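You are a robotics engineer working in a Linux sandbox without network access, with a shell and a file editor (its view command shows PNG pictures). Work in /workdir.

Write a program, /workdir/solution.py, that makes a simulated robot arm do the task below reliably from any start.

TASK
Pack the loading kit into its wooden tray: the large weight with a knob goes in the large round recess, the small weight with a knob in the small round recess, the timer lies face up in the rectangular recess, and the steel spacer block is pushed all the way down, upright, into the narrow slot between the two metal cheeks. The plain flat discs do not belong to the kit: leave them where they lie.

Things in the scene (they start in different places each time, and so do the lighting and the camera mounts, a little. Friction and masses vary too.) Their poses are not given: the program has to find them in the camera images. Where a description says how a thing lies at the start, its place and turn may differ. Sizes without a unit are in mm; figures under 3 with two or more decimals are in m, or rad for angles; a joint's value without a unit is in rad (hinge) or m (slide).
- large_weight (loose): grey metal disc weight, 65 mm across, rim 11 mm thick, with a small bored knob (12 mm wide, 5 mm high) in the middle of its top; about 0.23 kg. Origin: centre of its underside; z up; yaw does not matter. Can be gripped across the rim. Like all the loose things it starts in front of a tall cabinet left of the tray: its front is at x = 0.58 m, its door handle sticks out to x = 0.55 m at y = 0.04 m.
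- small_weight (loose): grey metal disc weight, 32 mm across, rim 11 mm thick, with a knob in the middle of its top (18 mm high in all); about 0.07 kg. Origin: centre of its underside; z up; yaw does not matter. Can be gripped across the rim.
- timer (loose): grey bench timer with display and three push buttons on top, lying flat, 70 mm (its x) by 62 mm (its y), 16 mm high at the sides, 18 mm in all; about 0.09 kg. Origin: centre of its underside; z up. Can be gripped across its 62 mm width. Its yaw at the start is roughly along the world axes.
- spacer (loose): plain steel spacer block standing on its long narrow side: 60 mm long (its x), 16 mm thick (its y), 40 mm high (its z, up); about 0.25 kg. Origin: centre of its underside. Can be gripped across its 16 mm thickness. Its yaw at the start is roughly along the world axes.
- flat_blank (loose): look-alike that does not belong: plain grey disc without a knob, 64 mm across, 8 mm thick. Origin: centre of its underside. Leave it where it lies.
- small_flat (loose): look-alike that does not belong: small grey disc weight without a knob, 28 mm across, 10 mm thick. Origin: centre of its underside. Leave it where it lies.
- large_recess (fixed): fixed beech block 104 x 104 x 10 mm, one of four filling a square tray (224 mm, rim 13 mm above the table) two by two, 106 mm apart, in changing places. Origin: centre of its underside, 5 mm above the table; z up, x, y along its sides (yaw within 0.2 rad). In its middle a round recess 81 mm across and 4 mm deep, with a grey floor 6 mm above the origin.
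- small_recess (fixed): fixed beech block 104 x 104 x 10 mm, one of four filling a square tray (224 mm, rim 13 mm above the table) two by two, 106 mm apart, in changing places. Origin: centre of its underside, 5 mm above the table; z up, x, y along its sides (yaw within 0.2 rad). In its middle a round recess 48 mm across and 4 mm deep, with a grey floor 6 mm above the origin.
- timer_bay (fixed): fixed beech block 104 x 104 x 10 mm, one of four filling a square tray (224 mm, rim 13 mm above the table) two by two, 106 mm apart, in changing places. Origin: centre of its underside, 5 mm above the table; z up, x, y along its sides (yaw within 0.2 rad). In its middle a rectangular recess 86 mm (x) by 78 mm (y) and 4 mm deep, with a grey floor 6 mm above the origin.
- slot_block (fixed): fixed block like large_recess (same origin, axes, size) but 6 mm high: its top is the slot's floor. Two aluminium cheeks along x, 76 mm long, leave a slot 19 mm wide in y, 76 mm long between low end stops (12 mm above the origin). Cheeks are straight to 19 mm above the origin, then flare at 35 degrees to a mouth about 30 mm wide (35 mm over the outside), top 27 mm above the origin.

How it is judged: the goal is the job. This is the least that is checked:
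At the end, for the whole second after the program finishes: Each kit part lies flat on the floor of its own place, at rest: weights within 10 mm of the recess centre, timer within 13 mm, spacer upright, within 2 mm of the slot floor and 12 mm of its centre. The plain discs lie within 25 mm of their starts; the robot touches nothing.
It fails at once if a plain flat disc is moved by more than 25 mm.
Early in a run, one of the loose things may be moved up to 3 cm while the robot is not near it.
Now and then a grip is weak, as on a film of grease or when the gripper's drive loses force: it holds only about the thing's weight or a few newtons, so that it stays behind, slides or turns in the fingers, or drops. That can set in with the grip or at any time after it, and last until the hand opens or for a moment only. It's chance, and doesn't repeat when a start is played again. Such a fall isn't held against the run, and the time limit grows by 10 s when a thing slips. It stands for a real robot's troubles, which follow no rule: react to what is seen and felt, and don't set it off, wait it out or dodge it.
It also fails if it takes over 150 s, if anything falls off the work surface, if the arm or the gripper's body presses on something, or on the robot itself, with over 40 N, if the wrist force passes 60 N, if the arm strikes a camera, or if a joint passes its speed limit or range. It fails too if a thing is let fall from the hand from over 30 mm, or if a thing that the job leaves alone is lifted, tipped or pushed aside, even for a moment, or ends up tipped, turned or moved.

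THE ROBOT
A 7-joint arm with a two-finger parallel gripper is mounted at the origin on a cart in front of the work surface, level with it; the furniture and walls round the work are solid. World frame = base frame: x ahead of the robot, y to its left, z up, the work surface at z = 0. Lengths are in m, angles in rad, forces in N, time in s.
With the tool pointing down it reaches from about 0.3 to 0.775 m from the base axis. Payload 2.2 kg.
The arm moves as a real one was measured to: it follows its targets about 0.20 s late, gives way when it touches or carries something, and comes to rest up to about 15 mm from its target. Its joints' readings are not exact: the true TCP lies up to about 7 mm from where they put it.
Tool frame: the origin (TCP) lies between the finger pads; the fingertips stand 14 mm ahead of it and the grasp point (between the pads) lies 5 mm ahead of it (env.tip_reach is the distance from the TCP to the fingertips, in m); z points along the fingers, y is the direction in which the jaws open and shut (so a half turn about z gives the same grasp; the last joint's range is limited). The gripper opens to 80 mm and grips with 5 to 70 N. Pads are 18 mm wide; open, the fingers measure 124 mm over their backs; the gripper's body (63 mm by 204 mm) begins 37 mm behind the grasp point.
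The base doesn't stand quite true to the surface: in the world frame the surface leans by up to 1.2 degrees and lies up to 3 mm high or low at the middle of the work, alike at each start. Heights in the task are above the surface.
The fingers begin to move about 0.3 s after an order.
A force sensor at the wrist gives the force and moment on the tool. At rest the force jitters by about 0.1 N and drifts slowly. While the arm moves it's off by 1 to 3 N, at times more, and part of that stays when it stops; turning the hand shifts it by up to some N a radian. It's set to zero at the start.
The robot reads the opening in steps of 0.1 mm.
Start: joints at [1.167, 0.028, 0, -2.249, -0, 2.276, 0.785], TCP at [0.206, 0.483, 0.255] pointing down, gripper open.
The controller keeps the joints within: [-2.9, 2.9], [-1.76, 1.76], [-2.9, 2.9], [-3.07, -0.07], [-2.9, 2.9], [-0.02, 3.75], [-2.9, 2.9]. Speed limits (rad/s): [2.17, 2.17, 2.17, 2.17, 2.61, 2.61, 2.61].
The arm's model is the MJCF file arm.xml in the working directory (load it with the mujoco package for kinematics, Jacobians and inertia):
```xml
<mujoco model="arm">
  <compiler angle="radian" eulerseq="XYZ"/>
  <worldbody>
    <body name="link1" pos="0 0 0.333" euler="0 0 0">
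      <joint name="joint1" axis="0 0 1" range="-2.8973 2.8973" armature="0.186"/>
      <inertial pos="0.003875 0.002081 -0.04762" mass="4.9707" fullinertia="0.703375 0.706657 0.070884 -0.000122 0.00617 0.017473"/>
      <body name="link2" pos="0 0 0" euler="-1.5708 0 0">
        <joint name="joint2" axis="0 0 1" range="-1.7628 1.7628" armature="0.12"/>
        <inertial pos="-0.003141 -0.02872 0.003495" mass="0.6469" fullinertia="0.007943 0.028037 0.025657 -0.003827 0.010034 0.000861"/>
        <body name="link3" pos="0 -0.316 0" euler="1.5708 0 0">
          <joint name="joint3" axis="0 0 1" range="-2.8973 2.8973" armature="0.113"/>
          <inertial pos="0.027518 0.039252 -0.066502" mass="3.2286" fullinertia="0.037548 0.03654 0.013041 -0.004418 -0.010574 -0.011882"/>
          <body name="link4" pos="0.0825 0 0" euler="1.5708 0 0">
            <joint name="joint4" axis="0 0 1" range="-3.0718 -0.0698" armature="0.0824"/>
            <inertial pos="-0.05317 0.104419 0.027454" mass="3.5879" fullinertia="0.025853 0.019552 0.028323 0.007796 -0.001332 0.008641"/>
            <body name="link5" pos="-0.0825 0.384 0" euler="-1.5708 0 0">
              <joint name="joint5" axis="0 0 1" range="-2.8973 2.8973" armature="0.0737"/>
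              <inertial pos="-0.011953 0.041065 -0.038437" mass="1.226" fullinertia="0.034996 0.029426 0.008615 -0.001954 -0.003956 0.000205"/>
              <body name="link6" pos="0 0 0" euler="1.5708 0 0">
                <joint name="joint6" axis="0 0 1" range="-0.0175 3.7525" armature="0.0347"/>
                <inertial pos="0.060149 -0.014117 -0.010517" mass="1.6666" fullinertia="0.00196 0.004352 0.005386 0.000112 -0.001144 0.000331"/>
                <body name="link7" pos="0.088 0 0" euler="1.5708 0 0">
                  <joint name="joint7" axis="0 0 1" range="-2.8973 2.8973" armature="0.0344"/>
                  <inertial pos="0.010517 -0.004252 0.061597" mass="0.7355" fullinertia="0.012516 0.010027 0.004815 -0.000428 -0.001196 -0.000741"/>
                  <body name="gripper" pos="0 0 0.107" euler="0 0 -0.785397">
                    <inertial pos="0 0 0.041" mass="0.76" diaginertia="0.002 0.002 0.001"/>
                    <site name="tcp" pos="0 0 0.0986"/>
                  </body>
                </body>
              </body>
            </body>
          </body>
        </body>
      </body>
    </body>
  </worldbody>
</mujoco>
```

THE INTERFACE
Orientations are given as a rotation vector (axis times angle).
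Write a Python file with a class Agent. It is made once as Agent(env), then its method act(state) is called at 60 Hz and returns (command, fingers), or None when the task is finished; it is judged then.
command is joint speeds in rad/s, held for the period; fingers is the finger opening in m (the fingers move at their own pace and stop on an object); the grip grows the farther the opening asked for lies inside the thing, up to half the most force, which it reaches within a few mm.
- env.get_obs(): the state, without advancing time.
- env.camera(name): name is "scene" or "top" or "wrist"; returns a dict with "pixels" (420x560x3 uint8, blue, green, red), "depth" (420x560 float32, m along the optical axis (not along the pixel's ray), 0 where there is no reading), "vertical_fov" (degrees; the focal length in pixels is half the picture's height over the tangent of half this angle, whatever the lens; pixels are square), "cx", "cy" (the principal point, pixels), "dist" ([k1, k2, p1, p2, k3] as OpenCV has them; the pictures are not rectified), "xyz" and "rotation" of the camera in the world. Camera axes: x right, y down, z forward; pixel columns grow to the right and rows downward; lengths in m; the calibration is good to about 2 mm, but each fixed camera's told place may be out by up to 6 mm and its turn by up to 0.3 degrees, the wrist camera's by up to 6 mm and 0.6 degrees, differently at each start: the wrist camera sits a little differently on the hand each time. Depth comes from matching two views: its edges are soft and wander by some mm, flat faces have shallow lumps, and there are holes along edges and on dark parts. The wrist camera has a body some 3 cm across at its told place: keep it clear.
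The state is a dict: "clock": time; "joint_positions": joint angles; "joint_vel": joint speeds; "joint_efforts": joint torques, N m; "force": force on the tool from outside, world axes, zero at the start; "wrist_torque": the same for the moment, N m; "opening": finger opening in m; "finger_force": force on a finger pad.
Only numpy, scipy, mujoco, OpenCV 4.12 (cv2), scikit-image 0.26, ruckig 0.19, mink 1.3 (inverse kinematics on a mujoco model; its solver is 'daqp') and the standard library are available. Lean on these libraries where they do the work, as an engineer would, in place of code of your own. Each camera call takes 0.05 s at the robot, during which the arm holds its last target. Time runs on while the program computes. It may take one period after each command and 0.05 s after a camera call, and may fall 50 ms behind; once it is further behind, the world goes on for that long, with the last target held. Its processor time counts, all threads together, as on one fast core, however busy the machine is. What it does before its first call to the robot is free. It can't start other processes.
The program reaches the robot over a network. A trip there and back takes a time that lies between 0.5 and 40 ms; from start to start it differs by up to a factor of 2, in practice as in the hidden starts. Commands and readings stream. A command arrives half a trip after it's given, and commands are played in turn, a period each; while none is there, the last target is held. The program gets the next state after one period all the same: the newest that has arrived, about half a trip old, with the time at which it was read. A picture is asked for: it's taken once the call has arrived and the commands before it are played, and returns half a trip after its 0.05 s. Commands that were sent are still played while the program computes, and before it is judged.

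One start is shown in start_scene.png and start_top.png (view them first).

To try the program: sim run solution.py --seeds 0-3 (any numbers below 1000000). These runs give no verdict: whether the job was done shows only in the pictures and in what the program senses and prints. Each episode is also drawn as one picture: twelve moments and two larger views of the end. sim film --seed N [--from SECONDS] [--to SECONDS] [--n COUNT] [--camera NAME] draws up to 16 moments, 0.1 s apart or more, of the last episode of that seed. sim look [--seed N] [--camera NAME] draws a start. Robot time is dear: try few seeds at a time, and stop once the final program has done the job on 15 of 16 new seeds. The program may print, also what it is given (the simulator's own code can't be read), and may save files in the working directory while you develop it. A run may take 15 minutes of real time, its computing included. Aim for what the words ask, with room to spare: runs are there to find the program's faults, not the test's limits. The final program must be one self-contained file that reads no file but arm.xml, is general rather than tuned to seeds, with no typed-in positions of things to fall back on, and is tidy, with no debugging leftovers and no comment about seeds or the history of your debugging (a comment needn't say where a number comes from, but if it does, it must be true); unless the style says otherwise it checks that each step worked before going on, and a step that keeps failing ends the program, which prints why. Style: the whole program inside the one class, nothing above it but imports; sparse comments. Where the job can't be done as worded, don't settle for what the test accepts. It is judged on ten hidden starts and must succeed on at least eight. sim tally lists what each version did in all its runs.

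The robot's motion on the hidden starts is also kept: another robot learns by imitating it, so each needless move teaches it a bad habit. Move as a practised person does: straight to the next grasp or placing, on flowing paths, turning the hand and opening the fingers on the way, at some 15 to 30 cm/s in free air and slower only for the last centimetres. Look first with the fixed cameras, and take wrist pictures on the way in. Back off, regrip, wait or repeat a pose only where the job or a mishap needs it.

View /workdir/start_scene.png

View /workdir/start_top.png

```bash
cd /workdir; ls -la; sim --help; sim run --help; sim film --help; sim look --help; nproc; python3 -V
```

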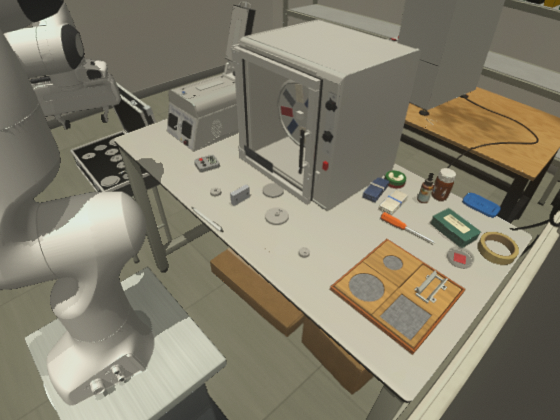

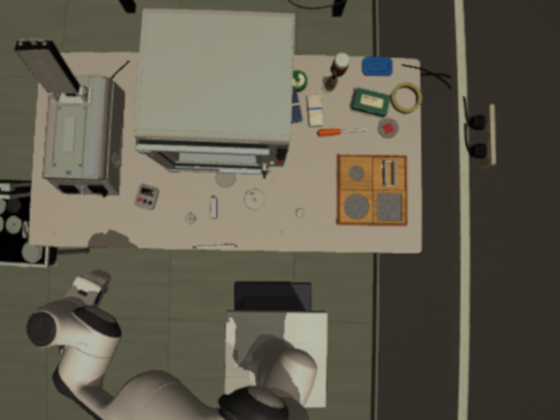

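```text
total 608
drwxr-xr-x  3 agent agent   4096 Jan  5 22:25 .
drwxr-xr-x 23 root  root    4096 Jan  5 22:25 ..
-rw-r--r--  1 agent agent   2541 Jan  1  1970 arm.xml
drwxr-xr-x  2 agent agent   4096 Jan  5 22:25 pics
-rw-r--r--  1 agent agent 339878 Jan  1  1970 start_scene.png
-rw-r--r--  1 agent agent 265069 Jan  1  1970 start_top.png
usage: sim [-h] {run,look,film,tally} ...

positional arguments:
  {run,look,film,tally}

options:
  -h, --help            show this help message and exit
usage: sim run [-h] [--seeds SEEDS] [--film] program

positional arguments:
  program

options:
  -h, --help     show this help message and exit
  --seeds SEEDS
  --film
usage: sim film [-h] [--seed SEED] [--from START] [--to STOP] [--n N]
                [--camera CAMERA]

options:
  -h, --help       show this help message and exit
  --seed SEED
  --from START
  --to STOP
  --n N
  --camera CAMERA
usage: sim look [-h] [--seed SEED] [--camera CAMERA]

options:
  -h, --help       show this help message and exit
  --seed SEED
  --camera CAMERA
4
Python 3.13.15
```

```bash
cd /workdir; mkdir -p dev data; cat > dev/cap0.py <<'E'
import numpy as np, pickle, time
class Agent:
    def __init__(s, env):
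        s.env=env
        print([a for a in dir(env) if not a.startswith('_')], env.tip_reach)
    def act(s, st):
        d={n:s.env.camera(n) for n in ('top','scene','wrist')}
        d['top2']=s.env.camera('top'); d['scene2']=s.env.camera('scene')
        d['st']=st
        pickle.dump(d,open('/workdir/data/start_%d.pkl'%time.time_ns(),'wb'))
        print(st)
        for n in ('top','scene','wrist'): print(n,{k:v for k,v in d[n].items() if k not in('pixels','depth')})
        print(s.env.get_obs()['clock'])
        return None
E
time sim run dev/cap0.py --seeds 0; ls data pics; sim look --seed 1; sim look --seed 1 --camera top
```

```text
seed 0: ran (1.62 s)
  peaks (forces smoothed over 0.04 s; joint_speed as a share of its limit): {'wrist_N': 0.04, 'joint_speed': 0.0}
  printed:
    ['MotionError', 'camera', 'get_obs', 'tip_reach'] 0.0136
    {'clock': 0.0, 'joint_positions': array([ 1.16688645e+00,  2.66149066e-02,  1.26237862e-04, -2.25012479e+00,
           -2.13165689e-07,  2.27609762e+00,  7.85425669e-01]), 'joint_vel': array([-8.56508063e-04, -1.64100830e-04, -4.55306279e-04, -3.08757939e-04,
            5.68991780e-05,  1.01981031e-03,  2.63565705e-04]), 'joint_efforts': array([ -0.5423615 , -29.17271568,  -0.44252439,  20.92143372,
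             0.47738115,   2.2768448 ,   0.09745824]), 'force': array([0., 0., 0.]), 'wrist_torque': array([-0.00218841, -0.00141554, -0.00329171]), 'finger_force': 0.0, 'opening': 0.08053500000000001}
    top {'vertical_fov': 51.25270524257467, 'cx': 272.2743557732502, 'cy': 205.93872677250366, 'dist': array([-0.0886738,  0.       ,  0.       ,  0.       ,  0.       ]), 'xyz': array([0.4354983 , 0.03772379, 1.35186401]), 'rotation': array([-2.19178155,  2.18668353, -0.04558741])}
    scene {'vertical_fov': 59.406539598178114, 'cx': 281.21501245139217, 'cy': 212.8594925354196, 'dist': array([-0.08687538,  0.        ,  0.        ,  0.        ,  0.        ]), 'xyz': array([-0.01586015, -0.48441988,  0.69127593]), 'rotation': array([-2.14441891,  0.94752102, -0.35803783])}
    wrist {'vertical_fov': 50.80538314764685, 'cx': 277.8285351494889, 'cy': 222.42870383387088, 'dist': array([-0.10564377,  0.        ,  0.        ,  0.        ,  0.        ]), 'xyz': array([0.23540617, 0.55576404, 0.33400222]), 'rotation': array([ 2.72066649, -0.55814187, -0.10439388])}
    0.3083
1 run
data:
start_1799187995612364581.pkl

pics:
picture: /workdir/pics/look_1.png
picture: /workdir/pics/look_2.png

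real	0m7.592s
user	0m0.035s
sys	0m0.004s
```

```bash
cd /workdir; sim run dev/cap0.py --seeds 1-7 | grep -E "seed|top|scene|wrist " ; ls data pics; cat > dev/v.py <<'E'
import pickle,glob,cv2,numpy as np
fs=sorted(glob.glob('data/start_*'))
ims=[];im2=[]
for f in fs:
    d=pickle.load(open(f,'rb'))
    ims.append(cv2.resize(d['top']['pixels'][130:270,100:440],None,fx=2.8,fy=2.8,interpolation=cv2.INTER_CUBIC))
    im2.append(cv2.resize(d['scene']['pixels'][130:370,150:490],None,fx=2,fy=2,interpolation=cv2.INTER_CUBIC))
cv2.imwrite('pics/a.png',np.vstack([np.hstack(ims[i:i+2]) for i in range(0,8,2)]))
cv2.imwrite('pics/b.png',np.vstack([np.hstack(im2[i:i+3]) for i in range(0,6,3)]))
cv2.imwrite('pics/c.png',d['wrist']['pixels'])
E
python3 dev/v.py
```

View /workdir/pics/a.png

View /workdir/pics/b.png

View /workdir/pics/c.png

```text
seed 1: ran (1.61 s)
    top {'vertical_fov': 51.25270524257467, 'cx': 272.2743557732502, 'cy': 205.93872677250366, 'dist': array([-0.0886738,  0.       ,  0.       ,  0.       ,  0.       ]), 'xyz': array([0.43521367, 0.02709048, 1.3472494 ]), 'rotation': array([-2.18266915,  2.2254407 , -0.02400589])}
    scene {'vertical_fov': 59.406539598178114, 'cx': 281.21501245139217, 'cy': 212.8594925354196, 'dist': array([-0.08687538,  0.        ,  0.        ,  0.        ,  0.        ]), 'xyz': array([ 3.46761771e-04, -4.66068746e-01,  6.93959811e-01]), 'rotation': array([-2.14752613,  0.92714406, -0.38278964])}
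    wrist {'vertical_fov': 50.80538314764685, 'cx': 277.8285351494889, 'cy': 222.42870383387088, 'dist': array([-0.10564377,  0.        ,  0.        ,  0.        ,  0.        ]), 'xyz': array([0.23541052, 0.55576213, 0.33400594]), 'rotation': array([ 2.72066649, -0.55814187, -0.10439388])}
seed 2: ran (1.62 s)
    top {'vertical_fov': 51.25270524257467, 'cx': 272.2743557732502, 'cy': 205.93872677250366, 'dist': array([-0.0886738,  0.       ,  0.       ,  0.       ,  0.       ]), 'xyz': array([0.42187235, 0.01920184, 1.37620238]), 'rotation': array([-2.15511418,  2.22073104, -0.03698684])}
    scene {'vertical_fov': 59.406539598178114, 'cx': 281.21501245139217, 'cy': 212.8594925354196, 'dist': array([-0.08687538,  0.        ,  0.        ,  0.        ,  0.        ]), 'xyz': array([-0.02040978, -0.48482841,  0.69992527]), 'rotation': array([-2.162798  ,  0.92293429, -0.38093929])}
    wrist {'vertical_fov': 50.80538314764685, 'cx': 277.8285351494889, 'cy': 222.42870383387088, 'dist': array([-0.10564377,  0.        ,  0.        ,  0.        ,  0.        ]), 'xyz': array([0.2354135 , 0.55575906, 0.33400963]), 'rotation': array([ 2.72066649, -0.55814187, -0.10439388])}
seed 3: ran (1.62 s)
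    top {'vertical_fov': 51.25270524257467, 'cx': 272.2743557732502, 'cy': 205.93872677250366, 'dist': array([-0.0886738,  0.       ,  0.       ,  0.       ,  0.       ]), 'xyz': array([0.43705327, 0.01884105, 1.37091078]), 'rotation': array([-2.18152846,  2.2098981 , -0.02258612])}
    scene {'vertical_fov': 59.406539598178114, 'cx': 281.21501245139217, 'cy': 212.8594925354196, 'dist': array([-0.08687538,  0.        ,  0.        ,  0.        ,  0.        ]), 'xyz': array([-0.01079963, -0.47320609,  0.70420779]), 'rotation': array([-2.17534816,  0.86784317, -0.38617991])}
    wrist {'vertical_fov': 50.80538314764685, 'cx': 277.8285351494889, 'cy': 222.42870383387088, 'dist': array([-0.10564377,  0.        ,  0.        ,  0.        ,  0.        ]), 'xyz': array([0.23540761, 0.55576137, 0.33400483]), 'rotation': array([ 2.72066649, -0.55814187, -0.10439388])}
seed 4: ran (1.62 s)
    top {'vertical_fov': 51.25270524257467, 'cx': 272.2743557732502, 'cy': 205.93872677250366, 'dist': array([-0.0886738,  0.       ,  0.       ,  0.       ,  0.       ]), 'xyz': array([0.43735789, 0.02534038, 1.34379583]), 'rotation': array([-2.15468612,  2.22718079, -0.05464769])}
    scene {'vertical_fov': 59.406539598178114, 'cx': 281.21501245139217, 'cy': 212.8594925354196, 'dist': array([-0.08687538,  0.        ,  0.        ,  0.        ,  0.        ]), 'xyz': array([-0.00415775, -0.46254116,  0.7157231 ]), 'rotation': array([-2.17961195,  0.94168727, -0.37787044])}
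    wrist {'vertical_fov': 50.80538314764685, 'cx': 277.8285351494889, 'cy': 222.42870383387088, 'dist': array([-0.10564377,  0.        ,  0.        ,  0.        ,  0.        ]), 'xyz': array([0.23541179, 0.55576292, 0.33400602]), 'rotation': array([ 2.72066633, -0.55814175, -0.10439388])}
seed 5: ran (1.61 s)
    top {'vertical_fov': 51.25270524257467, 'cx': 272.2743557732502, 'cy': 205.93872677250366, 'dist': array([-0.0886738,  0.       ,  0.       ,  0.       ,  0.       ]), 'xyz': array([0.41218072, 0.02514488, 1.37414347]), 'rotation': array([-2.16377137,  2.207974  , -0.05636924])}
    scene {'vertical_fov': 59.406539598178114, 'cx': 281.21501245139217, 'cy': 212.8594925354196, 'dist': array([-0.08687538,  0.        ,  0.        ,  0.        ,  0.        ]), 'xyz': array([-0.00893873, -0.45677767,  0.69279865]), 'rotation': array([-2.11946204,  0.9481707 , -0.39337962])}
    wrist {'vertical_fov': 50.80538314764685, 'cx': 277.8285351494889, 'cy': 222.42870383387088, 'dist': array([-0.10564377,  0.        ,  0.        ,  0.        ,  0.        ]), 'xyz': array([0.2354103 , 0.55575996, 0.33400738]), 'rotation': array([ 2.72066651, -0.55814111, -0.1043937 ])}
seed 6: ran (1.62 s)
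    top {'vertical_fov': 51.25270524257467, 'cx': 272.2743557732502, 'cy': 205.93872677250366, 'dist': array([-0.0886738,  0.       ,  0.       ,  0.       ,  0.       ]), 'xyz': array([0.41997051, 0.00641205, 1.37470163]), 'rotation': array([-2.2145153 ,  2.16334505, -0.03423623])}
    scene {'vertical_fov': 59.406539598178114, 'cx': 281.21501245139217, 'cy': 212.8594925354196, 'dist': array([-0.08687538,  0.        ,  0.        ,  0.        ,  0.        ]), 'xyz': array([ 0.00220597, -0.45686712,  0.71673478]), 'rotation': array([-2.15146687,  0.95031817, -0.370407  ])}
    wrist {'vertical_fov': 50.80538314764685, 'cx': 277.8285351494889, 'cy': 222.42870383387088, 'dist': array([-0.10564377,  0.        ,  0.        ,  0.        ,  0.        ]), 'xyz': array([0.23540949, 0.55576177, 0.3340056 ]), 'rotation': array([ 2.72066649, -0.55814187, -0.10439388])}
seed 7: ran (1.61 s)
    top {'vertical_fov': 51.25270524257467, 'cx': 272.2743557732502, 'cy': 205.93872677250366, 'dist': array([-0.0886738,  0.       ,  0.       ,  0.       ,  0.       ]), 'xyz': array([0.43649042, 0.03605679, 1.34406586]), 'rotation': array([-2.19410039,  2.22789861, -0.05423398])}
    scene {'vertical_fov': 59.406539598178114, 'cx': 281.21501245139217, 'cy': 212.8594925354196, 'dist': array([-0.08687538,  0.        ,  0.        ,  0.        ,  0.        ]), 'xyz': array([-0.02982947, -0.47771482,  0.68850045]), 'rotation': array([-2.10740304,  0.96301264, -0.40121526])}
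    wrist {'vertical_fov': 50.80538314764685, 'cx': 277.8285351494889, 'cy': 222.42870383387088, 'dist': array([-0.10564377,  0.        ,  0.        ,  0.        ,  0.        ]), 'xyz': array([0.23541408, 0.55575999, 0.33400933]), 'rotation': array([ 2.72066649, -0.55814187, -0.10439388])}
data:
start_1799187995612364581.pkl
start_1799188037001362315.pkl
start_1799188037814043596.pkl
start_1799188037816715008.pkl
start_1799188038726019588.pkl
start_1799188043528008913.pkl
start_1799188044023537877.pkl
start_1799188044220481848.pkl

pics:
look_1.png
look_2.png
```

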